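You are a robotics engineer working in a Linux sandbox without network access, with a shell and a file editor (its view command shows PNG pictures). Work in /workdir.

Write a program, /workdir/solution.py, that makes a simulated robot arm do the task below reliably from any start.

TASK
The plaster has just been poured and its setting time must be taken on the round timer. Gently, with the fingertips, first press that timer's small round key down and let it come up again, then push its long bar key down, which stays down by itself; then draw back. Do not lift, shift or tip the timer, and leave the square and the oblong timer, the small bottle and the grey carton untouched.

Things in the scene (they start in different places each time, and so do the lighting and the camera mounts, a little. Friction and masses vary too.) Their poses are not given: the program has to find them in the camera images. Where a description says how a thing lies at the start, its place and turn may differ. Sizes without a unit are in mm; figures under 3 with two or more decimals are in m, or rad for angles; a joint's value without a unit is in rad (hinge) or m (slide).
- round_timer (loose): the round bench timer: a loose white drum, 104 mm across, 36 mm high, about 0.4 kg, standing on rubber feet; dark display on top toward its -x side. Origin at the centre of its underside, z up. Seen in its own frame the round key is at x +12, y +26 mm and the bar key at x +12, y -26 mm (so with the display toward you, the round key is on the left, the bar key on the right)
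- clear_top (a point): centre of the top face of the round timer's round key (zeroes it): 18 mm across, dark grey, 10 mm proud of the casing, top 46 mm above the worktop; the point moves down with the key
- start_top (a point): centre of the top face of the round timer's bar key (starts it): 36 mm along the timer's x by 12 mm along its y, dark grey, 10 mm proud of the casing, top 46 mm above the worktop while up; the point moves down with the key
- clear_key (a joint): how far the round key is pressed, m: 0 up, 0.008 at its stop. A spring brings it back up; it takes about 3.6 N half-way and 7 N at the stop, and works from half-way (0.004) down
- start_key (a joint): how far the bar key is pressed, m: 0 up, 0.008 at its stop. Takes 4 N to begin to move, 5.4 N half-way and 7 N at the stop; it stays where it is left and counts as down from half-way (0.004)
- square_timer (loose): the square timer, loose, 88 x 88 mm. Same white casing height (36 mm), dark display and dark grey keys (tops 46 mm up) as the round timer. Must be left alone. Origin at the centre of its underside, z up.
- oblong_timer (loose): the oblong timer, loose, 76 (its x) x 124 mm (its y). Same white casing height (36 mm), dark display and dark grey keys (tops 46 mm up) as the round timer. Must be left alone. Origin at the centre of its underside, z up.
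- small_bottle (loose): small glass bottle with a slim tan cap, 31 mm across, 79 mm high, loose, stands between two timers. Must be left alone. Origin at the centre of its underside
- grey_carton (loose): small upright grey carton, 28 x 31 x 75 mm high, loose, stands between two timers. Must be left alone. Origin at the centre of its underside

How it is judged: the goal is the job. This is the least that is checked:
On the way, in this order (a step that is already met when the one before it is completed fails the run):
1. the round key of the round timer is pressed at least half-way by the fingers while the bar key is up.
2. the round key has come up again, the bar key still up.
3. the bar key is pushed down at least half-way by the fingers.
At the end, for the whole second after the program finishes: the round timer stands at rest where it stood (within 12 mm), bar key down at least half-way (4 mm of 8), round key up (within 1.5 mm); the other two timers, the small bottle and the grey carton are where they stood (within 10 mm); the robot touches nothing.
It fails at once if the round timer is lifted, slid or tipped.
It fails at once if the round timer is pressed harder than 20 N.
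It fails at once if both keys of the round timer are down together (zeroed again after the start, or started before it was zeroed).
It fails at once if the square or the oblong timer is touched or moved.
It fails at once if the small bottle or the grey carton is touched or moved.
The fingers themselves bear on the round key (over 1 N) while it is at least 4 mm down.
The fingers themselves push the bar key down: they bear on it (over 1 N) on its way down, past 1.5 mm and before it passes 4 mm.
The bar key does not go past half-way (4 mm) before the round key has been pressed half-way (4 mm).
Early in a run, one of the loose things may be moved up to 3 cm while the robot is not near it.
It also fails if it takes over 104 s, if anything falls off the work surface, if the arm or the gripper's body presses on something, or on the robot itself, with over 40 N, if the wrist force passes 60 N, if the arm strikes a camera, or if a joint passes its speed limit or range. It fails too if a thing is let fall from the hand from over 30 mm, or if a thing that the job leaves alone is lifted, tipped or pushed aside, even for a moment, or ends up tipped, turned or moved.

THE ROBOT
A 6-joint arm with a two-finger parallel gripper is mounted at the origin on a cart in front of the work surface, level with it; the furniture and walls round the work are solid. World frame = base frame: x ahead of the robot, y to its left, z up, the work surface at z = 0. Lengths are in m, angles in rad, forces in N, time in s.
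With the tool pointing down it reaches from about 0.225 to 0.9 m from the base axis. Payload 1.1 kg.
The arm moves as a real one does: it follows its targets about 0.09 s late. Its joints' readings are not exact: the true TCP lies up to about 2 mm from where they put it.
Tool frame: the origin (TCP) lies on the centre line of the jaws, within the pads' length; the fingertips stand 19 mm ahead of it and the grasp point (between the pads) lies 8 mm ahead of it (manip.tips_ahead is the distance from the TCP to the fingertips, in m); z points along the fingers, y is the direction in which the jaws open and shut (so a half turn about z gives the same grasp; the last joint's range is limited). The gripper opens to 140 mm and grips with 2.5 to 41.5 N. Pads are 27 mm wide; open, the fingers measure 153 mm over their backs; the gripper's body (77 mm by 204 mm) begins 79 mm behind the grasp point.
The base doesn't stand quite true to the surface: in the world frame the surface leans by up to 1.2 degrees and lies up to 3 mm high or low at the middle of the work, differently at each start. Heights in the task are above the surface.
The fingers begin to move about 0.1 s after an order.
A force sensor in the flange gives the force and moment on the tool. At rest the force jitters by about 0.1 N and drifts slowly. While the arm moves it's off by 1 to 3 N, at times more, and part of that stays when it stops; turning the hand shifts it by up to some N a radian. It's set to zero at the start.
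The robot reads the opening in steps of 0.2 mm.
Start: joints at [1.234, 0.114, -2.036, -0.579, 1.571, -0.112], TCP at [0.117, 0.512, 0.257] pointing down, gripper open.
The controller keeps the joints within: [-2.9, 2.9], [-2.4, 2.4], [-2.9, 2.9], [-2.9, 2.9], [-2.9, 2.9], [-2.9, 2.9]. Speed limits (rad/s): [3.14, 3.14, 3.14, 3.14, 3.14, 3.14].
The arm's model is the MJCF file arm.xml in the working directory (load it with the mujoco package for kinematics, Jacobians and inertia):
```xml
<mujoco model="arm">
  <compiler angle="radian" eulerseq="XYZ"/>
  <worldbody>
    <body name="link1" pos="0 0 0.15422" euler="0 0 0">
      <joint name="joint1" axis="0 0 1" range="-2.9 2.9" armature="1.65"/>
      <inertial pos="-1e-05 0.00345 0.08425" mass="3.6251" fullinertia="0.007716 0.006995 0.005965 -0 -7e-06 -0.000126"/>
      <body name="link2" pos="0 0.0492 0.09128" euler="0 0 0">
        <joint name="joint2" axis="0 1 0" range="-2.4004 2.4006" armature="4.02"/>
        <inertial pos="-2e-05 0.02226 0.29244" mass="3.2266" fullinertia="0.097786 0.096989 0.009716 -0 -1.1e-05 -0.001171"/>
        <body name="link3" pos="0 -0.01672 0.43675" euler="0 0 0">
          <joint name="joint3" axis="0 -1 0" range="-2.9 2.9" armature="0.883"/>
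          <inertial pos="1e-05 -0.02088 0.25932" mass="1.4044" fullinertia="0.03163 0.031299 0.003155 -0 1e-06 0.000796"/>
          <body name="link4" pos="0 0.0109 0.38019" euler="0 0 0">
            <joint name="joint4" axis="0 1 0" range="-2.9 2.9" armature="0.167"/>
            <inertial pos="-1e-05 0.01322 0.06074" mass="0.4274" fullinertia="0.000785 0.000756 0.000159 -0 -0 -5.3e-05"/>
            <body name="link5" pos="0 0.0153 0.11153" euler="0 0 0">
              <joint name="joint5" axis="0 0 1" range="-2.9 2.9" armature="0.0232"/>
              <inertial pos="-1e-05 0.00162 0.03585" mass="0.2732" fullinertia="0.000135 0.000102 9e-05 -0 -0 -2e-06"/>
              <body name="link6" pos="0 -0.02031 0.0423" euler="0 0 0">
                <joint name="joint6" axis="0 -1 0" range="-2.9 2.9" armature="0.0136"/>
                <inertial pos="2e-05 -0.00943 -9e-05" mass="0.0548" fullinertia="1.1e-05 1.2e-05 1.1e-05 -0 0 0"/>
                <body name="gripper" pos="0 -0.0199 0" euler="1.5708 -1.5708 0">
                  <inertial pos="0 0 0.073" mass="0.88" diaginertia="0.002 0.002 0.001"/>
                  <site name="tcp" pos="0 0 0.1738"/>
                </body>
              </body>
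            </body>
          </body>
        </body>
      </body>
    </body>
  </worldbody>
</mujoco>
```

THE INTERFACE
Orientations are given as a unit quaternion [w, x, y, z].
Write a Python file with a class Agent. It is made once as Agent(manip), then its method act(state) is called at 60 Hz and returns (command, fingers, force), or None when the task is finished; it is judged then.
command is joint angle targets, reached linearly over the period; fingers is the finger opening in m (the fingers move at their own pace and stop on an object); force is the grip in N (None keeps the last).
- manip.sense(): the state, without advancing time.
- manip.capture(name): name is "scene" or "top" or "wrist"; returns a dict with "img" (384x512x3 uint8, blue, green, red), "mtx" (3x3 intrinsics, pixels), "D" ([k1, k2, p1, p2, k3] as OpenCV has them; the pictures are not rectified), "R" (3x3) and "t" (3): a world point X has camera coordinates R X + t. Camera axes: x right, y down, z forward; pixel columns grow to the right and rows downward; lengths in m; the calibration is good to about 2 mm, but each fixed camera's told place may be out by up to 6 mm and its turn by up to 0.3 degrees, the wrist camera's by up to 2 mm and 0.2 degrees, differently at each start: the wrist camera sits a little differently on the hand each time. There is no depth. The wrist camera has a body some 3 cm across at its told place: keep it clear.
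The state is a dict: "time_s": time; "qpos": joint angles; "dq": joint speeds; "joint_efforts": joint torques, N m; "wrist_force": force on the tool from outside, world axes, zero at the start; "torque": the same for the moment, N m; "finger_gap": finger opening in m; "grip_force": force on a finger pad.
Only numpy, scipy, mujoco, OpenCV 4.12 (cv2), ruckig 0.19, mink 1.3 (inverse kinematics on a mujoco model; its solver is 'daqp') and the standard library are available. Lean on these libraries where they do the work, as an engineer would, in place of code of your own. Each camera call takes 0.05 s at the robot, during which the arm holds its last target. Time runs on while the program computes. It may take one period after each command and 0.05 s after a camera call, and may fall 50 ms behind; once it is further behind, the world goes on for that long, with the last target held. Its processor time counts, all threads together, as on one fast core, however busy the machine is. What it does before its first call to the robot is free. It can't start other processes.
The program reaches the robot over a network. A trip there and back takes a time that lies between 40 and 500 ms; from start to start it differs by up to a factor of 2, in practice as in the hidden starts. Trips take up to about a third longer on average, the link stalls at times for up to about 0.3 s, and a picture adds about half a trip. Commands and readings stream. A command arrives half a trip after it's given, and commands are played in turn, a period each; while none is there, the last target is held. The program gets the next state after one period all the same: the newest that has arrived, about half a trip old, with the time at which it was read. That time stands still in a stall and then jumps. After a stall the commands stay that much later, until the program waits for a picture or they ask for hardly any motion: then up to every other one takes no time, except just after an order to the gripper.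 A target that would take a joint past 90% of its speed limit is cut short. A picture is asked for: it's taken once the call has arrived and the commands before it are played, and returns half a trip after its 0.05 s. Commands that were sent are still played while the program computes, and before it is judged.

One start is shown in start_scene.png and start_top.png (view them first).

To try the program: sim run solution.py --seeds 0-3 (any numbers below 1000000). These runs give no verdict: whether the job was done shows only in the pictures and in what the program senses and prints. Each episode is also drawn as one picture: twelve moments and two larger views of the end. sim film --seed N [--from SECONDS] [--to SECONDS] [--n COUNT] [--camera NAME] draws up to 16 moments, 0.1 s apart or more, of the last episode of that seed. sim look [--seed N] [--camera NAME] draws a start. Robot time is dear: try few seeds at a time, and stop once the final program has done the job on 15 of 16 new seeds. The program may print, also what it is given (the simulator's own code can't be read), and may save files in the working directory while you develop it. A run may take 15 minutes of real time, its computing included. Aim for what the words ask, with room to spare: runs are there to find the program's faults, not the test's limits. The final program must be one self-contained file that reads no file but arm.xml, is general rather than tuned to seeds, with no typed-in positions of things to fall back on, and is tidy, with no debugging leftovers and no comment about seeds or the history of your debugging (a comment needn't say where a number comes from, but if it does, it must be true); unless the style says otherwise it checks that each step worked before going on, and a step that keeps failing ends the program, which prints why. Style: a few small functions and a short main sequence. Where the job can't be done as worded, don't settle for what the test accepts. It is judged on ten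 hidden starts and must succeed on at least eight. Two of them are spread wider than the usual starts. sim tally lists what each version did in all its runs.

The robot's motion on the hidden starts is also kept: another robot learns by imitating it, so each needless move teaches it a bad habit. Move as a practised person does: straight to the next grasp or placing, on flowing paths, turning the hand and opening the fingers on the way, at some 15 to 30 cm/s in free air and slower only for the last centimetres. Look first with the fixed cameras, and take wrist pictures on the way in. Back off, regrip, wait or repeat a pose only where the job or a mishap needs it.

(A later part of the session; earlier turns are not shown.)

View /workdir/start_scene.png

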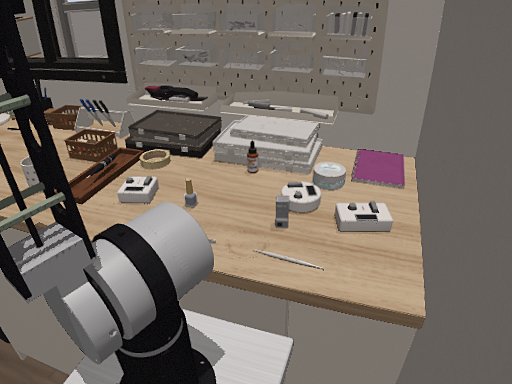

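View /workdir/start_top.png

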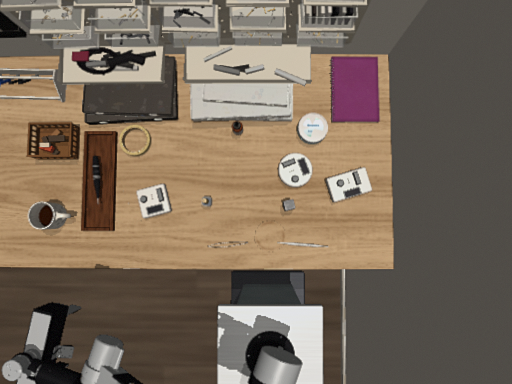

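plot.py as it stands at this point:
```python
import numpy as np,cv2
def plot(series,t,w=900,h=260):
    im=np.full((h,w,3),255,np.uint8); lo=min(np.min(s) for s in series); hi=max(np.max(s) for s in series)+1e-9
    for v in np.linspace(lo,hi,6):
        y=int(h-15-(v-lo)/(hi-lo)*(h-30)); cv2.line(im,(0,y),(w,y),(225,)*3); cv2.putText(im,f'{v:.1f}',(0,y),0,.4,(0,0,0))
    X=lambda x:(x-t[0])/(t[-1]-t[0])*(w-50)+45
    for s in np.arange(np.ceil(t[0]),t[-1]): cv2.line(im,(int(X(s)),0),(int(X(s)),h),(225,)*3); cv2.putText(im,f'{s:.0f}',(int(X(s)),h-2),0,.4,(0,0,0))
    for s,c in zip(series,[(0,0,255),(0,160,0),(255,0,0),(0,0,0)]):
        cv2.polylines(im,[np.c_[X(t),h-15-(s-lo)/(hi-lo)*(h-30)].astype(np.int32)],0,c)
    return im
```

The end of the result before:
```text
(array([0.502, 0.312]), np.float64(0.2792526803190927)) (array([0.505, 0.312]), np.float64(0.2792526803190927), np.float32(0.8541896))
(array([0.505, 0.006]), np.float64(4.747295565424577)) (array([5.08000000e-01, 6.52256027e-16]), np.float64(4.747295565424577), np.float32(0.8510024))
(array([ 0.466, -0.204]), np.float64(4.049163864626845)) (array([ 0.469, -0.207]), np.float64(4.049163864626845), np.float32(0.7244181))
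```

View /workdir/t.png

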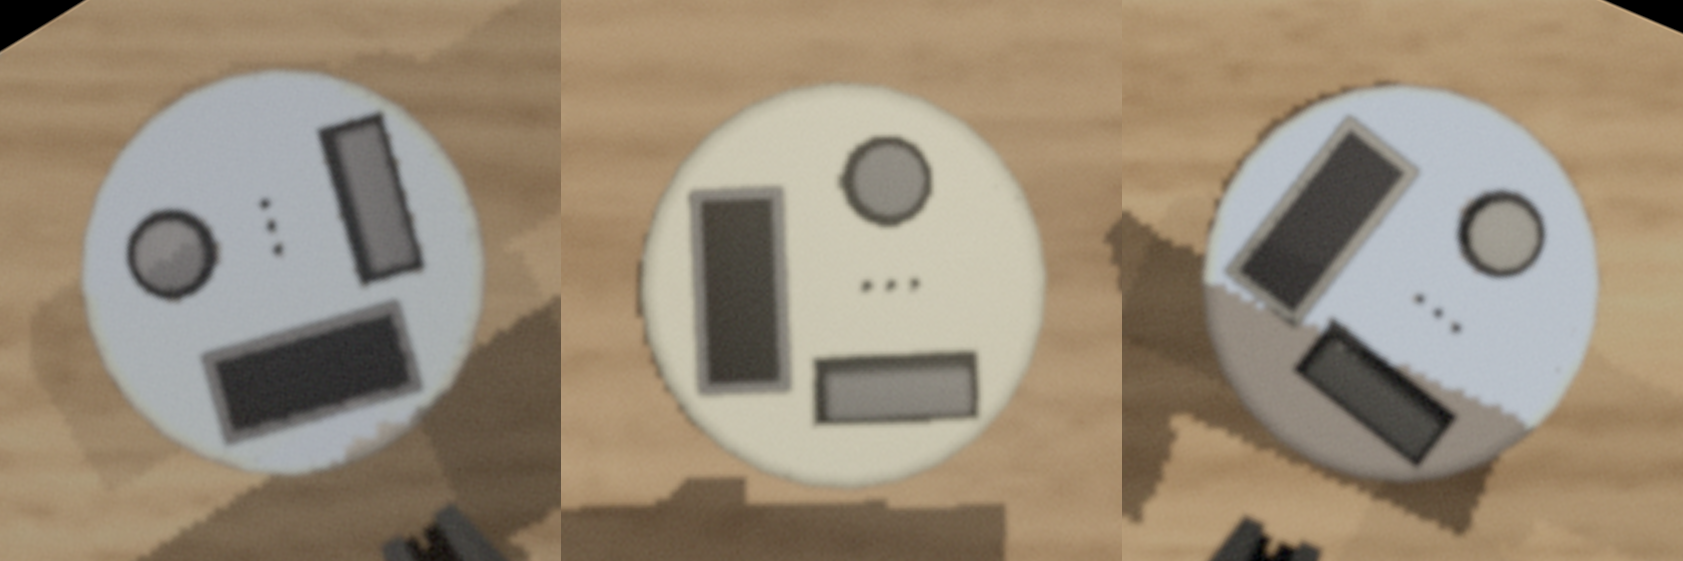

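```bash
cd /workdir; cat > solution.py <<'E'
"""Zero and start the round timer: press its round key, then its bar key, with closed fingertips."""
from collections import namedtuple

import cv2
import mink
import mujoco
import numpy as np
from ruckig import InputParameter, Ruckig, Trajectory
from scipy.interpolate import BPoly
from scipy.optimize import least_squares

DT = 1 / 60
UP = np.array([0.0, 0.0, 1.0])
GRIP = 20.0
TRIES = 3

# The round timer, in its own frame. A key resists with preload + stiffness * depth.
Key = namedtuple("Key", "name xy preload stiffness springs_back")
ROUND_KEY = Key("round key", np.array([0.012, 0.026]), 0.2, 850.0, True)
BAR_KEY = Key("bar key", np.array([0.012, -0.026]), 4.0, 375.0, False)
CASING_HEIGHT = 0.036
KEY_PROUD = 0.010
RIM_RADIUS = 0.0503  # of the top face's edge as it shows in pictures

# Looking.
BENCH = np.array([0.55, 0.0]), np.array([0.36, 0.66])  # centre and half size of the area searched
NEARBY = np.array([0.12, 0.12])  # half size of the area searched in the wrist picture
MIN_MATCH = 0.5
LOOK_HEIGHT = 0.08  # fingertips above the casing
LOOK_SETBACK = 0.045  # toward the base, so that the fingers do not hide the timer

# Moving and pressing.
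SPEED, ACCELERATION, JERK = 0.28, 0.6, 4.0
PRESS_SPEED, RELEASE_SPEED = 0.012, 0.025
HEIGHT_DOUBT = 0.006  # how far a key's top may lie from where it is expected
RUN_IN = 0.011  # the slow stroke begins this far above a key
AIM_DEPTH, ENOUGH_DEPTH = 0.0065, 0.0057
MAX_FORCE = 11.0


class StepFailed(Exception):
    pass


def turn(angle):
    return np.array([[np.cos(angle), -np.sin(angle)], [np.sin(angle), np.cos(angle)]])


def grid(half_size, step):
    axes = [np.arange(-half, half + step / 2, step) for half in half_size]
    return np.stack(np.meshgrid(*axes, indexing="ij"), axis=-1)


def at_height(xy, z):
    return np.concatenate([xy, np.full((*xy.shape[:-1], 1), z)], axis=-1)


def project(shot, points):
    turn_vector = cv2.Rodrigues(shot["R"])[0]
    pixels = cv2.projectPoints(points.reshape(-1, 3), turn_vector, shot["t"], shot["mtx"], shot["D"])[0]
    return pixels.reshape(*points.shape[:-1], 2)


def brightness(shot, points):
    """Log of the blue channel at a grid of world points: blue tells the casing from wood, in shade too."""
    blue = cv2.GaussianBlur(shot["img"][..., 0].astype(np.float32), (0, 0), 0.7)
    pixels = project(shot, points).astype(np.float32)
    return np.log(10 + cv2.remap(blue, pixels, None, cv2.INTER_LINEAR, borderMode=cv2.BORDER_REPLICATE))


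def edges(view):
    """Gradient field in which all clear edges count about the same."""
    gradient = np.dstack([cv2.Sobel(view, cv2.CV_32F, 1, 0), cv2.Sobel(view, cv2.CV_32F, 0, 1)])
    return gradient / np.sqrt(1 + (gradient**2).sum(axis=-1, keepdims=True))


def face(yaw, step):
    """Edges of the timer's top: a bright disc with two dark keys and a dark display."""
    xy = grid((0.06, 0.06), step) @ turn(yaw)
    disc, *dark = np.clip(0.5 - np.array([
        np.linalg.norm(xy, axis=-1) - RIM_RADIUS,
        np.linalg.norm(xy - ROUND_KEY.xy, axis=-1) - 0.011,
        (abs(xy - BAR_KEY.xy) - (0.020, 0.008)).max(axis=-1),
        (abs(xy - (-0.026, 0)) - (0.011, 0.025)).max(axis=-1),
    ]) / step, 0, 1)
    return edges(np.float32(0.6 * disc - 0.8 * sum(dark)))


def match_face(shot, centre, half_size, z, yaws, step):
    """Best (score, centre, yaw) of the timer's face in a level area at height z."""
    xy = centre + grid(half_size, step)
    view = edges(brightness(shot, at_height(xy, z)))
    scores = np.array([cv2.matchTemplate(view, face(yaw, step), cv2.TM_CCORR_NORMED) for yaw in yaws])
    best, i, j = np.unravel_index(scores.argmax(), scores.shape)
    border = (len(xy) - scores.shape[1]) // 2
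    return scores[best, i, j], np.append(xy[i + border, j + border], z), yaws[best]


def find_timer(shot, centre, half_size):
    """Rough centre of the round timer's top face, and its yaw."""
    score, top, yaw = match_face(shot, centre, half_size, CASING_HEIGHT, np.radians(np.arange(0, 360, 8)), 0.003)
    if score < MIN_MATCH:
        raise StepFailed(f"the round timer is not to be seen (best match {score:.2f})")
    return top, yaw


def fit_rim(shot, top):
    """Centre of the top face from its rim in a close picture; the rim's size gives the height."""
    angles = np.radians(np.arange(0, 360, 3))
    spokes = np.column_stack([np.cos(angles), np.sin(angles)])
    radii = RIM_RADIUS + np.arange(-0.005, 0.005, 0.0002)
    points = at_height(top[:2] + spokes[:, None] * radii[:, None], top[2])
    rim = points[np.arange(len(spokes)), np.gradient(brightness(shot, points), axis=1).argmin(axis=1)]
    eye = -shot["R"].T @ shot["t"]

    def misfit(centre):
        hits = eye + (rim - eye) * (centre[2] - eye[2]) / (top[2] - eye[2])
        return np.linalg.norm(hits - centre, axis=1) - RIM_RADIUS

    fit = least_squares(misfit, top, loss="cauchy", f_scale=0.0004)
    if np.mean(abs(fit.fun) < 0.001) < 0.55:
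        raise StepFailed("the timer in the wrist picture has no clear round rim")
    return fit.x


def measure_timer(shot, rough_top):
    """Exact centre of the top face, and the yaw, from a wrist picture."""
    top, yaw = find_timer(shot, rough_top[:2], NEARBY)
    top = fit_rim(shot, fit_rim(shot, top))
    yaws = yaw + np.radians(np.arange(-8, 9))
    return top, match_face(shot, top[:2], (0.063, 0.063), top[2], yaws, 0.0015)[2]


def key_force(key, depth):
    return np.where(depth > 0, key.preload + key.stiffness * depth, 0.0)


def fit_key(key, heights, forces, expected):
    """Height of a key's top and the force sensor's offset that best explain a stroke so far.

    Before contact the answer is about the lowest height reached, so a command that keeps
    within one stroke of it cannot hit the key's stop, however late the readings come.
    """
    highest = expected + HEIGHT_DOUBT
    if len(heights) < 10:
        return highest, 0.0
    tops = np.arange(highest, min(heights.min(), highest) - 0.0002, -0.0001)
    offsets = forces - key_force(key, tops[:, None] - heights)
    best = offsets.var(axis=1).argmin()
    return tops[best], offsets[best].mean()


class Arm:
    """Moves the fingertips, pointing down, and keeps what they feel. Motions yield joint targets."""

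    def __init__(self, tips_ahead):
        model = mujoco.MjModel.from_xml_path("arm.xml")
        self.commanded, self.sensed = mink.Configuration(model), mink.Configuration(model)
        self.task = mink.FrameTask("tcp", "site", position_cost=1.0, orientation_cost=1.0)
        self.tips_ahead = tips_ahead
        self.tip = self.heading = self.read_at = None
        self.felt = []

    def read(self, state):
        if state["time_s"] == self.read_at:
            return
        self.read_at = state["time_s"]
        self.sensed.update(state["qpos"])
        pose = self.sensed.get_transform_frame_to_world("tcp", "site").as_matrix()
        tip = pose[:3, 3] + self.tips_ahead * pose[:3, 2]
        self.felt.append([*tip, state["wrist_force"][2]])
        if self.tip is None:
            self.tip, self.heading = tip, np.arctan2(pose[1, 0], pose[0, 0])
            self.commanded.update(state["qpos"])

    def felt_over(self, point, since):
        """Heights and upward forces of the readings taken just over a point."""
        felt = np.array(self.felt[since:]).reshape(-1, 4)
        near = (np.linalg.norm(felt[:, :2] - point[:2], axis=1) < 0.004) & (felt[:, 2] < point[2] + RUN_IN + 0.002)
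        return felt[near, 2], felt[near, 3]

    def step_to(self, tip):
        self.tip = tip
        hand = mink.SO3.from_z_radians(self.heading) @ mink.SO3.from_x_radians(np.pi)
        self.task.set_target(mink.SE3.from_rotation_and_translation(hand, tip + self.tips_ahead * UP))
        for _ in range(2):
            self.commanded.integrate_inplace(mink.solve_ik(self.commanded, [self.task], DT, "daqp", 1e-8), DT)
        return self.commanded.q.copy()

    def glide(self, controls, heading=None, start_speed=0.0, end_speed=0.0, speed=SPEED):
        """Follow the Bezier curve from the present place through its control points, turning on the way."""
        curve = BPoly(np.array([self.tip, *controls])[:, None], [0, 1])
        knots = np.linspace(0, 1, 400)
        lengths = np.append(0, np.linalg.norm(np.diff(curve(knots), axis=0), axis=1).cumsum())
        limits, timing = InputParameter(1), Trajectory(1)
        limits.current_velocity, limits.target_velocity = [start_speed], [end_speed]
        limits.target_position = [lengths[-1]]
        limits.max_velocity, limits.max_acceleration, limits.max_jerk = [speed], [ACCELERATION], [JERK]
        Ruckig(1).calculate(limits, timing)
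        headings = [self.heading, self.heading if heading is None else heading]
        for time in np.linspace(0, timing.duration, int(timing.duration / DT) + 2)[1:]:
            along = timing.at_time(time)[0][0]
            self.heading = np.interp(along, lengths[[0, -1]], headings)
            yield self.step_to(curve(np.interp(along, lengths, knots)))


def go_look(arm, top):
    """Bring the wrist camera over the timer, bowing the path away from the base."""
    heading = np.arctan2(top[1], top[0])
    goal = top + LOOK_HEIGHT * UP - LOOK_SETBACK * np.array([np.cos(heading), np.sin(heading), 0])
    middle = (arm.tip + goal) / 2
    middle[:2] *= max(1, 0.4 / np.linalg.norm(middle[:2]))
    middle[2] = max(arm.tip[2], goal[2])
    yield from arm.glide([middle, goal], heading)


def push(arm, key, point):
    """Press the key under the fingertips by feel; returns the height of its top and the force offset."""
    since, speed = len(arm.felt), PRESS_SPEED
    for _ in range(int(6 / DT)):
        heights, forces = arm.felt_over(point, since)
        top, offset = fit_key(key, heights, forces, point[2])
        if len(heights) >= 10:
            depth, force = top - heights[-1], forces[-3:].mean() - offset
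            if force > MAX_FORCE:
                raise StepFailed(f"the {key.name} resists with {force:.0f} N")
            if top < point[2] - HEIGHT_DOUBT:
                raise StepFailed(f"the {key.name} is not felt where it was seen")
            if depth > ENOUGH_DEPTH and force > key_force(key, 0.004) - 0.5:
                print(f"{key.name} pressed {1000 * depth:.1f} mm with {force:.1f} N")
                return top, offset
        wanted = np.clip(10 * (arm.tip[2] - (top - AIM_DEPTH)), 0, PRESS_SPEED)
        speed += 0.5 * (wanted - speed)
        yield arm.step_to(arm.tip - speed * DT * UP)
    raise StepFailed(f"the {key.name} does not go down")


def check_release(arm, key, point, offset, since):
    """A key that comes up keeps pushing on the rising fingertips; one that stays down does not."""
    while arm.felt[-1][2] < point[2]:
        yield arm.step_to(arm.tip)
    heights, forces = arm.felt_over(point, since)
    depths = point[2] - heights
    upper = (depths > 0.001) & (depths < 0.0045)
    if upper.any():
        followed = (forces[upper] - offset).mean() > 0.4 * key_force(key, depths[upper]).mean()
        if followed != key.springs_back:
            raise StepFailed(f"the {key.name} " + ("came up again" if followed else "did not come up"))


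class Agent:
    def __init__(self, manip):
        self.manip = manip
        self.arm = Arm(manip.tips_ahead)
        self.script = self.main()

    def act(self, state):
        self.arm.read(state)
        joints = next(self.script, None)
        return None if joints is None else (joints, 0.0, GRIP)
E
cat > t4.py <<'E'
from solution import *
import glob,pickle,time
np.set_printoptions(precision=4,suppress=True)
Y=np.radians(np.arange(0,360,8))
for f in sorted(glob.glob('data/p_*')):
    s=pickle.load(open(f,'rb'))['top']; t=time.process_time(); r=match_face(s,*BENCH,.036,Y,.003); t=time.process_time()-t
    s=dict(s); s['img']=s['img'].copy(); cv2.circle(s['img'],tuple(int(v) for v in project(s,r[1])),20,(100,140,170),-1)
    print(r,t,match_face(s,*BENCH,.036,Y,.003)[0])
rng=np.random.default_rng(0)
for f in sorted(glob.glob('data/w_*')):
    log,p=pickle.load(open(f,'rb')); c=p[0][1]
    for k in (1,2,3):
        t=time.process_time()
        print(match_face(p[k],c,NEARBY,.036,Y,.003)[0],measure_timer(p[k],c),time.process_time()-t)
    o=[]
    for _ in range(20):
        s=dict(p[1]); m=np.zeros((384,512),np.uint8); cv2.fillPoly(m,[cv2.boxPoints(((rng.uniform(180,330),rng.uniform(50,200)),(300,70),rng.uniform(-20,20))).astype(np.int32)],1)
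        s['img']=np.where(m[...,None],s['img']*[.5,.55,.6],s['img']).astype(np.uint8)
        a,b=measure_timer(s,c+rng.uniform(-.03,.03,2)); o.append([*a*1e3,np.degrees(b),match_face(s,c,NEARBY,.036,Y,.003)[0]])
    print(np.min(o,0),np.max(o,0))
E
python3 t4.py
```

```text
(np.float32(0.8052462), array([0.505, 0.006, 0.036]), np.float64(4.747295565424577)) 0.46922670899999996 0.54321575
(np.float32(0.8324241), array([0.463, 0.111, 0.036]), np.float64(3.6302848441482056)) 0.4429670200000002 0.59430563
(np.float32(0.77752954), array([0.49 , 0.345, 0.036]), np.float64(3.2114058236695664)) 0.4201420210000002 0.60389537
(np.float32(0.81695634), array([ 0.502, -0.075,  0.036]), np.float64(2.5132741228718345)) 0.435853056 0.59312284
(np.float32(0.8245581), array([0.502, 0.312, 0.036]), np.float64(0.2792526803190927)) 0.46257649899999986 0.6078825
(np.float32(0.8197263), array([ 0.466, -0.204,  0.036]), np.float64(4.049163864626845)) 0.42861049399999995 0.63662446
0.8006518 (array([0.5073, 0.3114, 0.0364]), np.float64(0.2617993877991494)) 0.17538234700000022
0.8024145 (array([0.5074, 0.3114, 0.0364]), np.float64(0.2617993877991494)) 0.16646009399999961
0.58796376 (array([0.5088, 0.3127, 0.0365]), np.float64(0.24434609527920614)) 0.17170657499999997
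[507.2702 311.3495  36.1879  15.       0.6743] [507.3602 311.4277  36.543   16.       0.7652]
0.77130455 (array([ 0.5069, -0.0006,  0.0357]), np.float64(4.747295565424577)) 0.1752047369999996
0.76800215 (array([ 0.507 , -0.0006,  0.0358]), np.float64(4.747295565424577)) 0.18014655899999887
0.5090605 (array([ 0.5097, -0.0008,  0.037 ]), np.float64(4.76474885794452)) 0.1831282200000004
[506.8959  -0.5963  35.5914 272.       0.6324] [506.9765  -0.5052  35.909  272.       0.739 ]
0.71577 (array([ 0.4679, -0.2063,  0.0313]), np.float64(4.031710572106902)) 0.1786300289999989
0.716282 (array([ 0.468 , -0.2063,  0.0316]), np.float64(4.031710572106902)) 0.17501428699999977
Traceback (most recent call last):
  File "/workdir/t4.py", line 14, in <module>
    print(match_face(p[k],c,NEARBY,.036,Y,.003)[0],measure_timer(p[k],c),time.process_time()-t)
                                                   ~~~~~~~~~~~~~^^^^^^^^
  File "/workdir/solution.py", line 128, in measure_timer
    top, yaw = find_timer(shot, rough_top[:2], NEARBY)
               ~~~~~~~~~~^^^^^^^^^^^^^^^^^^^^^^^^^^^^^
  File "/workdir/solution.py", line 103, in find_timer
    raise StepFailed(f"the round timer is not to be seen (best match {score:.2f})")
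solution.StepFailed: the round timer is not to be seen (best match 0.50)
```

```bash
cd /workdir; python3 - <<'E'
s=open('solution.py').read()
s=s.replace('np.array([0.36, 0.66])','np.array([0.30, 0.60])').replace('NEARBY = np.array([0.12, 0.12])','NEARBY = np.array([0.111, 0.111])')
s=s.replace('''def go_look(arm, top):''','''def go_look(arm, top, height):''').replace('goal = top + LOOK_HEIGHT * UP','goal = top + height * UP')
s=s.replace('''class Agent:
    def __init__(self, manip):
        self.manip = manip
        self.arm = Arm(manip.tips_ahead)
        self.script = self.main()
''','''def press_keys(arm, keys, top, yaw):
    """Press the keys in turn, striking each off the list once it has worked, and draw back."""
    points = [np.append(top[:2] + turn(yaw) @ key.xy, top[2] + KEY_PROUD) for key in keys]
    yield from arm.glide([points[0] + 0.06 * UP, points[0] + RUN_IN * UP], end_speed=PRESS_SPEED)
    while keys:
        height, offset = yield from push(arm, keys[0], points[0])
        for point in points:
            point[2] = height
        here, since = points.pop(0), len(arm.felt)
        yield from arm.glide([here + 0.002 * UP], end_speed=RELEASE_SPEED, speed=RELEASE_SPEED)
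        if points:
            hop = [here + 0.025 * UP, points[0] + 0.03 * UP, points[0] + RUN_IN * UP]
            yield from arm.glide(hop, start_speed=RELEASE_SPEED, end_speed=PRESS_SPEED, speed=HOP_SPEED)
        else:
            away = [here + 0.08 * UP, here + 0.11 * UP - LOOK_SETBACK * outward(here)]
            yield from arm.glide(away, start_speed=RELEASE_SPEED)
        yield from check_release(arm, keys[0], here, offset, since)
        keys.pop(0)


def main(manip, arm):
    keys, top = [ROUND_KEY, BAR_KEY], None
    for attempt in range(TRIES):
        try:
            if top is None:
                top, _ = find_timer(manip.capture("top"), *BENCH)
            yield from go_look(arm, top, LOOK_HEIGHT + 0.03 * attempt)
            top, yaw = measure_timer(manip.capture("wrist"), top)
            yield from press_keys(arm, keys, top, yaw)
            print("done: the round timer is zeroed and started")
            return
        except StepFailed as failure:
            print(f"attempt {attempt + 1} failed: {failure}")
            if top is not None and arm.tip[2] < top[2] + LOOK_HEIGHT - 0.02:
                yield from arm.glide([np.append(arm.tip[:2], top[2] + LOOK_HEIGHT)])
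    print(f"giving up after {TRIES} attempts")


class Agent:
    def __init__(self, manip):
        self.arm = Arm(manip.tips_ahead)
        self.script = main(manip, self.arm)
''')
s=s.replace('''    heading = np.arctan2(top[1], top[0])
    goal = top + height * UP - LOOK_SETBACK * np.array([np.cos(heading), np.sin(heading), 0])
''','''    goal = top + height * UP - LOOK_SETBACK * outward(top)
''').replace("yield from arm.glide([middle, goal], heading)","yield from arm.glide([middle, goal], heading=np.arctan2(top[1], top[0]))")
s=s.replace('''def grid(half''','''def outward(point):
    return np.append(point[:2] / np.linalg.norm(point[:2]), 0)


def grid(half''')
s=s.replace("PRESS_SPEED, RELEASE_SPEED = 0.012, 0.025","HOP_SPEED, PRESS_SPEED, RELEASE_SPEED = 0.15, 0.012, 0.025")
open('solution.py','w').write(s)
E
cat > wrap.py <<'E'

import pickle,time
_A=Agent; _push=push; _mt=measure_timer; _ft=find_timer; EV=[]
def push(arm,key,point):
    r=yield from _push(arm,key,point); print('   height error mm %.2f offset %.2f'%((r[0]-point[2])*1e3,r[1])); EV.append((key.name,point.copy(),r)); return r
def find_timer(s,c,h):
    r=_ft(s,c,h); print('   rough',r[0].round(3),round(np.degrees(r[1]))); return r
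def measure_timer(s,t):
    r=_mt(s,t); print('   fine',r[0].round(4),round(np.degrees(r[1]))); return r
class M:
    def __init__(s,m): s.m=m; s.tips_ahead=m.tips_ahead; s.pics=[]
    def capture(s,n): s.pics.append(s.m.capture(n)); return s.pics[-1]
class Agent(_A):
    def __init__(s,m): s.m=M(m); super().__init__(s.m); s.log=[]
    def act(s,st):
        r=super().act(st); s.log.append((st['time_s'],*s.arm.felt[-1],*s.arm.tip,*st['wrist_force'][:2]))
        if r is None:
            s.m.capture('wrist'); pickle.dump((np.array(s.log),s.m.pics,EV),open(f'data/r_{time.time():.3f}.pkl','wb'))
        return r
E
cat > t5.py <<'E'
import glob,pickle,sys,numpy as np,cv2
from plot import plot
from solution import *
pl=[]
for f in sorted(glob.glob('data/r_*'))[-int(sys.argv[1]):]:
    L,p,ev=pickle.load(open(f,'rb')); h=ev[0][2][0]; L=L[np.argmax(L[:,7]<h+.03):]; t=L[:,0]
    im=np.full((260,500,3),255,np.uint8)
    for (n,pt,(hh,o)),c,key in zip(ev,[(0,0,255),(255,0,0)],(ROUND_KEY,BAR_KEY)):
        m=(np.linalg.norm(L[:,1:3]-pt[:2],axis=1)<.004)&(L[:,3]<hh+.012)
        X=lambda d,F:np.c_[(d*1e3+12)*23,220-F*20].astype(np.int32)
        cv2.polylines(im,[X(hh-L[m,3],L[m,4]-o)],0,c); d=np.linspace(-.012,.008,200); cv2.polylines(im,[X(d,key_force(key,d))],0,(0,160,0))
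        print(n,'max depth %.1f max F %.1f'%((hh-L[m,3].min())*1e3,L[m,4].max()-o),end='; ')
    a=measure_timer(p[1],np.r_[ev[0][1]]); b=measure_timer(p[-1],a[0]); print('shift',((b[0]-a[0])*1e3).round(1),np.degrees(b[1]-a[1]).round())
    pl.append(np.hstack([plot([(L[:,3]-h).clip(-1,.03)*1e3,(L[:,7]-h).clip(-1,.03)*1e3,L[:,4]],t),im,cv2.resize(p[-1]['img'],(347,260))]))
cv2.imwrite('u.png',np.vstack(pl))
E
cat solution.py wrap.py > dev.py; sim run dev.py --seeds 0-2; python3 t5.py 3
```

View /workdir/u.png

```text
seed 0: ran (13.92 s, 0.33 s of it while the program computed)
  peaks (forces smoothed over 0.04 s; joint_speed as a share of its limit): {'wrist_N': 6.88, 'joint_speed': 0.23}
  printed:
       rough [ 0.502 -0.075  0.036] 144
       rough [ 0.496 -0.075  0.036] 144
       fine [ 0.4965 -0.0739  0.04  ] 141
    round key pressed 5.7 mm with 4.6 N
       height error mm -3.70 offset 0.09
    bar key pressed 5.7 mm with 5.8 N
       height error mm 0.30 offset 0.14
    done: the round timer is zeroed and started
seed 1: ran (14.87 s, 0.33 s of it while the program computed)
  peaks (forces smoothed over 0.04 s; joint_speed as a share of its limit): {'wrist_N': 7.04, 'joint_speed': 0.22}
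  printed:
       rough [0.505 0.006 0.036] 272
       rough [0.508 0.    0.036] 272
       fine [ 0.5069 -0.0006  0.0355] 272
    round key pressed 5.8 mm with 5.4 N
       height error mm -1.20 offset 0.18
    bar key pressed 5.7 mm with 5.7 N
       height error mm 0.60 offset 0.37
    done: the round timer is zeroed and started
seed 2: ran (14.42 s, 0.33 s of it while the program computed)
  peaks (forces smoothed over 0.04 s; joint_speed as a share of its limit): {'wrist_N': 6.97, 'joint_speed': 0.17}
  printed:
       rough [0.49  0.345 0.036] 184
       rough [0.484 0.339 0.036] 184
       fine [0.4838 0.3403 0.0401] 185
    round key pressed 5.8 mm with 5.2 N
       height error mm -2.40 offset 0.35
    bar key pressed 5.8 mm with 5.8 N
       height error mm 0.90 offset 0.02
    done: the round timer is zeroed and started
seed 0 drawn, picture: /workdir/pics/film_12_0.png
seed 1 drawn, picture: /workdir/pics/film_12_1.png
seed 2 drawn, picture: /workdir/pics/film_12_2.png
3 run
round key max depth 6.2 max F 5.3; bar key max depth 6.3 max F 6.4; shift [-0.2  1.1  0.4] 0.0
round key max depth 6.3 max F 5.9; bar key max depth 6.3 max F 6.4; shift [-0.8  0.3  0.9] 0.0
round key max depth 6.4 max F 5.8; bar key max depth 6.4 max F 6.3; shift [-0.2 -0.   0.6] 0.0
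```

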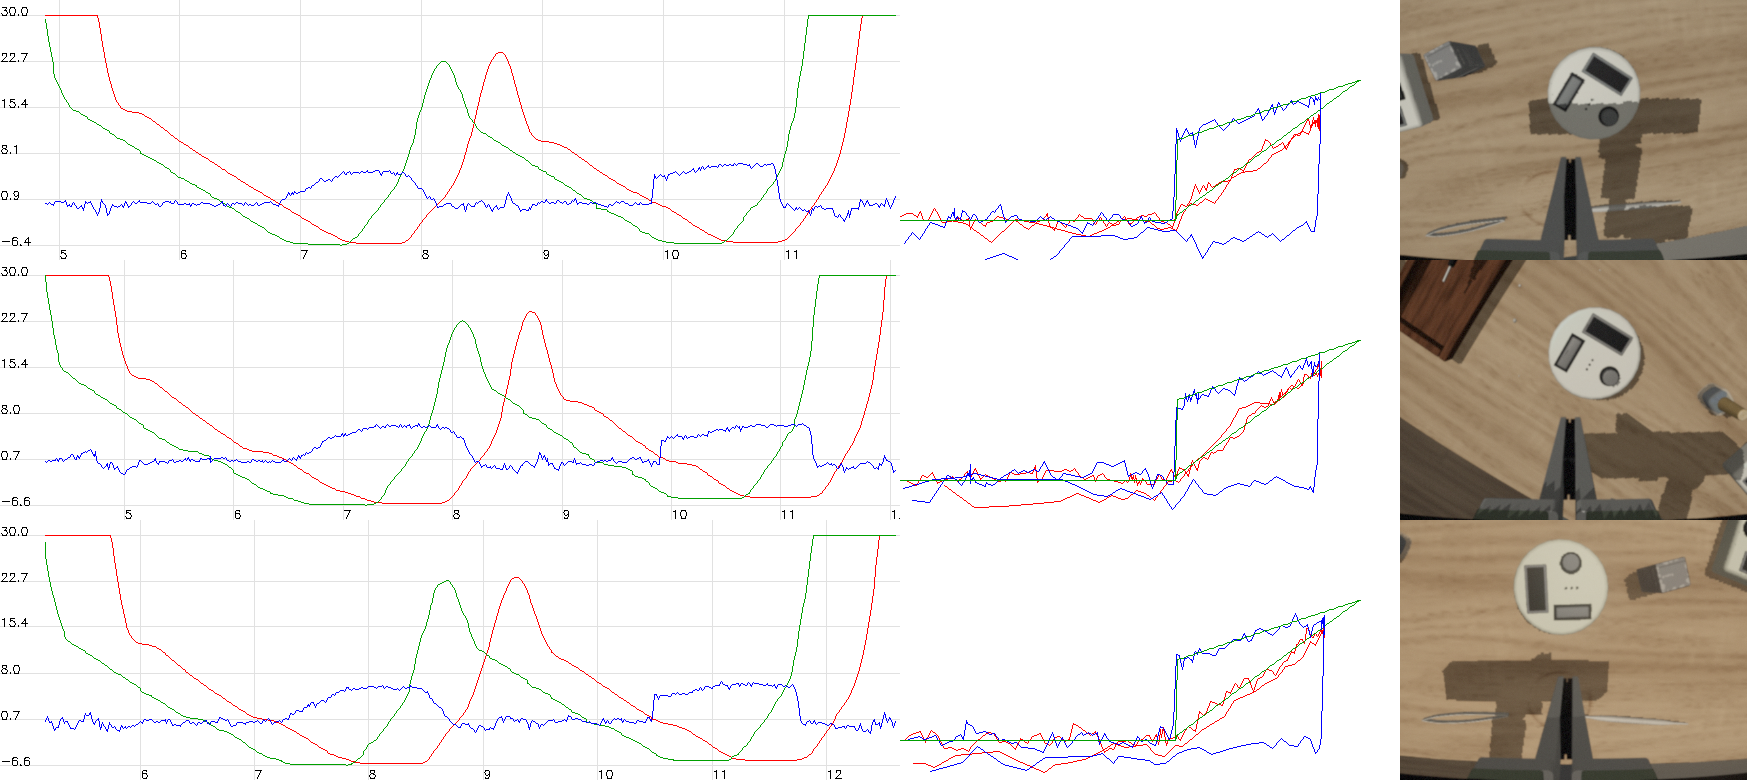

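```bash
cd /workdir; python3 - <<'E'
s=open('solution.py').read()
def rep(a,b):
    global s
    assert a in s,a
    s=s.replace(a,b)
rep("RIM_RADIUS = 0.0503","RIM_RADIUS = 0.0508")
rep("""HEIGHT_DOUBT = 0.006  # how far a key's top may lie from where it is expected
RUN_IN = 0.011 ""","""HEIGHT_DOUBT = 0.005  # how far a key's top may lie above where it is expected
BLIND_DEPTH = 0.008  # how far below that place a key is sought: short of the casing
RUN_IN = 0.008 """)
rep("""        if len(heights) >= 10:
            depth, force = top - heights[-1], forces[-3:].mean() - offset
""","""        bottom = max(top - AIM_DEPTH, point[2] - BLIND_DEPTH)
        if len(heights) >= MIN_READINGS:
            depth, force = top - heights[-1], forces[-3:].mean() - offset
            if depth > TOUCH_DEPTH:
                bottom = top - AIM_DEPTH
""")
rep("if top < point[2] - HEIGHT_DOUBT:","if top < point[2] - BLIND_DEPTH + TOUCH_DEPTH:")
rep("(arm.tip[2] - (top - AIM_DEPTH))","(arm.tip[2] - bottom)")
rep("len(heights) < 10","len(heights) < MIN_READINGS")
rep("AIM_DEPTH, ENOUGH_DEPTH = 0.0065, 0.0057","TOUCH_DEPTH, ENOUGH_DEPTH, AIM_DEPTH = 0.0015, 0.0056, 0.0066\nMIN_READINGS = 10")
rep("force > key_force(key, 0.004) - 0.5","force > 3.5")
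rep("[here + 0.025 * UP, points[0] + 0.03 * UP,","[here + 0.018 * UP, points[0] + 0.022 * UP,")
rep("= 0.15, 0.012, 0.025","= 0.12, 0.012, 0.025")
rep("MAX_FORCE = 11.0","MIN_FORCE, MAX_FORCE = 3.5, 11.0")
rep("force > 3.5","force > MIN_FORCE")
open('solution.py','w').write(s)
E
cat solution.py wrap.py > dev.py; sim run dev.py --seeds 5-10 | grep -v drawn; python3 t5.py 6
```

View /workdir/u.png

```text
seed 5: ran (14.24 s, 0.32 s of it while the program computed)
  peaks (forces smoothed over 0.04 s; joint_speed as a share of its limit): {'wrist_N': 6.89, 'joint_speed': 0.25}
  printed:
       rough [ 0.466 -0.204  0.036] 232
       rough [ 0.469 -0.207  0.036] 232
       fine [ 0.4677 -0.2063  0.0285] 231
    round key pressed 5.7 mm with 4.7 N
       height error mm 0.90 offset 0.13
    bar key pressed 5.7 mm with 5.8 N
       height error mm 0.70 offset 0.24
    done: the round timer is zeroed and started
seed 6: ran (13.47 s, 0.33 s of it while the program computed)
  peaks (forces smoothed over 0.04 s; joint_speed as a share of its limit): {'wrist_N': 7.16, 'joint_speed': 0.24}
  printed:
       rough [ 0.529 -0.216  0.036] 288
       rough [ 0.526 -0.213  0.036] 288
       fine [ 0.527  -0.2132  0.0358] 284
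    round key pressed 5.6 mm with 4.6 N
       height error mm -0.20 offset 0.20
    bar key pressed 5.7 mm with 5.7 N
       height error mm 0.50 offset 0.22
    done: the round timer is zeroed and started
seed 7: ran (15.17 s, 0.34 s of it while the program computed)
  peaks (forces smoothed over 0.04 s; joint_speed as a share of its limit): {'wrist_N': 6.98, 'joint_speed': 0.23}
  printed:
       rough [ 0.55  -0.117  0.036] 32
       rough [ 0.547 -0.117  0.036] 32
       fine [ 0.5468 -0.1161  0.0341] 30
    round key pressed 5.6 mm with 4.3 N
       height error mm 0.60 offset 0.61
    bar key pressed 5.7 mm with 5.5 N
       height error mm -0.50 offset 0.15
    done: the round timer is zeroed and started
seed 8: ran (14.05 s, 0.33 s of it while the program computed)
  peaks (forces smoothed over 0.04 s; joint_speed as a share of its limit): {'wrist_N': 7.03, 'joint_speed': 0.18}
  printed:
       rough [0.475 0.303 0.036] 64
       rough [0.472 0.303 0.036] 64
       fine [0.473  0.3039 0.033 ] 67
    round key pressed 5.6 mm with 4.7 N
       height error mm 1.30 offset 0.03
    bar key pressed 5.6 mm with 5.8 N
       height error mm -0.40 offset -0.01
    done: the round timer is zeroed and started
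seed 9: ran (14.02 s, 0.25 s of it while the program computed)
  peaks (forces smoothed over 0.04 s; joint_speed as a share of its limit): {'wrist_N': 7.07, 'joint_speed': 0.24}
  printed:
       rough [ 0.52  -0.201  0.036] 184
       rough [ 0.514 -0.204  0.036] 184
       fine [ 0.5134 -0.2055  0.0336] 180
    round key pressed 5.7 mm with 4.7 N
       height error mm 2.40 offset -0.50
    bar key pressed 5.7 mm with 5.5 N
       height error mm -0.50 offset -0.15
    done: the round timer is zeroed and started
seed 10: ran (14.42 s, 0.25 s of it while the program computed)
  peaks (forces smoothed over 0.04 s; joint_speed as a share of its limit): {'wrist_N': 7.0, 'joint_speed': 0.25}
  printed:
       rough [ 0.469 -0.24   0.036] 0
       rough [ 0.469 -0.243  0.036] 0
       fine [ 0.4684 -0.2424  0.0339] -1
    round key pressed 5.7 mm with 4.7 N
       height error mm 0.70 offset 0.24
    bar key pressed 5.7 mm with 6.4 N
       height error mm -0.40 offset -0.02
    done: the round timer is zeroed and started
6 run
round key max depth 6.3 max F 5.6; bar key max depth 6.4 max F 6.4; shift [-0.3  0.   0.3] 1.0
round key max depth 6.3 max F 5.9; bar key max depth 6.3 max F 6.7; shift [-0.   0.1  0.5] 0.0
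round key max depth 6.3 max F 5.5; bar key max depth 6.3 max F 6.4; shift [ 0.6 -0.1  1.7] 1.0
round key max depth 6.3 max F 5.3; bar key max depth 6.4 max F 6.8; shift [0.4 0.3 1. ] 1.0
round key max depth 6.7 max F 6.1; bar key max depth 6.4 max F 7.4; shift [ 0.6 -0.3  1.6] 0.0
round key max depth 6.3 max F 5.8; bar key max depth 6.4 max F 6.2; shift [-0.3  0.3  0.3] 1.0
```

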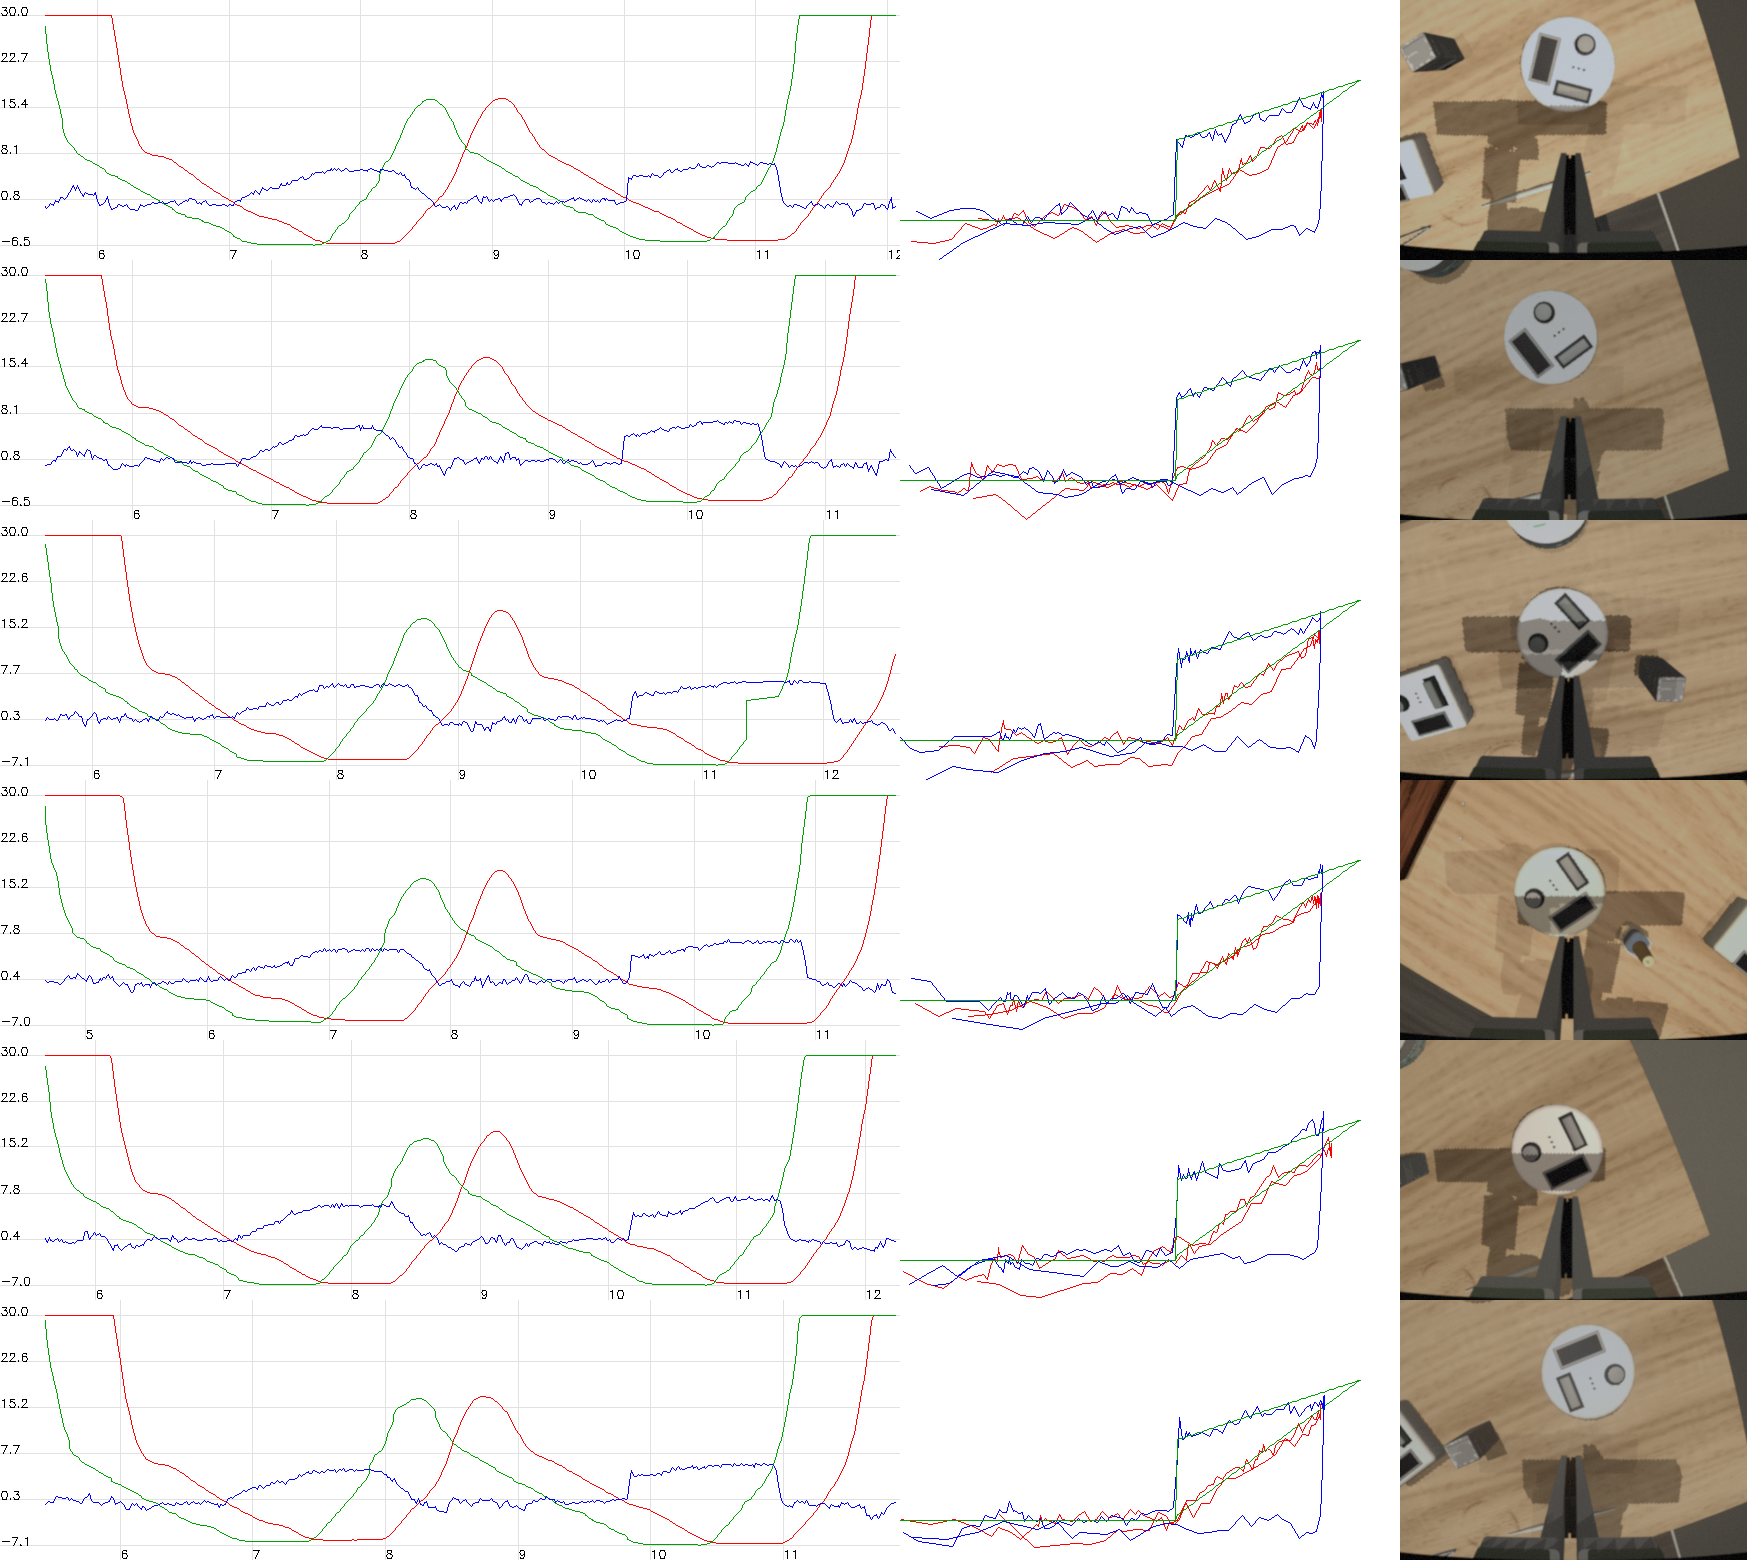

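```bash
cd /workdir; python3 - <<'E'
s=open('solution.py').read()
s=s.replace("""    upper = (depths > 0.001) & (depths < 0.0045)
    if upper.any():
        followed = (forces[upper] - offset).mean() > 0.4 * key_force(key, depths[upper]).mean()
""","""    midway = (depths > 0.002) & (depths < 0.005)
    if midway.any():
        followed = (forces[midway] - offset).mean() > 0.4 * key_force(key, depths[midway]).mean()
""")
open('solution.py','w').write(s)
E
cat > fault.py <<'E'

_f2=find_timer; _m2=measure_timer; N=[0]
def find_timer(s,c,h):
    top,yaw=_f2(s,c,h)
    if h is BENCH[1]: top=top+SIGN*0.035*outward(top)
    return top,yaw
def measure_timer(s,t):
    top,yaw=_m2(s,t); N[0]+=1
    if N[0]==1 and MISS: top=top-np.append(turn(yaw)@[0,.026],0)
    return top,yaw
E
(cat solution.py wrap.py fault.py; echo "SIGN=1;MISS=True") > dev_a.py; (cat solution.py wrap.py fault.py; echo "SIGN=-1;MISS=False") > dev_b.py
sim run dev_a.py --seeds 11; sim run dev_b.py --seeds 12
```

```text
seed 11: ran (18.1 s, 0.32 s of it while the program computed)
  peaks (forces smoothed over 0.04 s; joint_speed as a share of its limit): {'wrist_N': 6.69, 'joint_speed': 0.17}
  printed:
       rough [0.403 0.375 0.036] 104
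       rough [0.414 0.378 0.036] 96
       fine [0.4116 0.3765 0.0284] 99
    attempt 1 failed: the round key is not felt where it was seen
       rough [0.413 0.378 0.036] 96
       fine [0.4115 0.376  0.0284] 99
    round key pressed 5.8 mm with 4.8 N
       height error mm 0.10 offset 0.55
    bar key pressed 5.6 mm with 5.7 N
       height error mm 0.60 offset 0.31
    done: the round timer is zeroed and started
seed 11 drawn, picture: /workdir/pics/film_19_11.png
1 run
seed 12: ran (13.31 s, 0.33 s of it while the program computed)
  peaks (forces smoothed over 0.04 s; joint_speed as a share of its limit): {'wrist_N': 6.72, 'joint_speed': 0.24}
  printed:
       rough [ 0.499 -0.123  0.036] 32
       rough [ 0.501 -0.127  0.036] 32
       fine [ 0.5002 -0.1263  0.0373] 33
    round key pressed 5.6 mm with 4.9 N
       height error mm 0.40 offset 0.20
    bar key pressed 5.7 mm with 5.7 N
       height error mm 0.40 offset 0.38
    done: the round timer is zeroed and started
seed 12 drawn, picture: /workdir/pics/film_20_12.png
1 run
```

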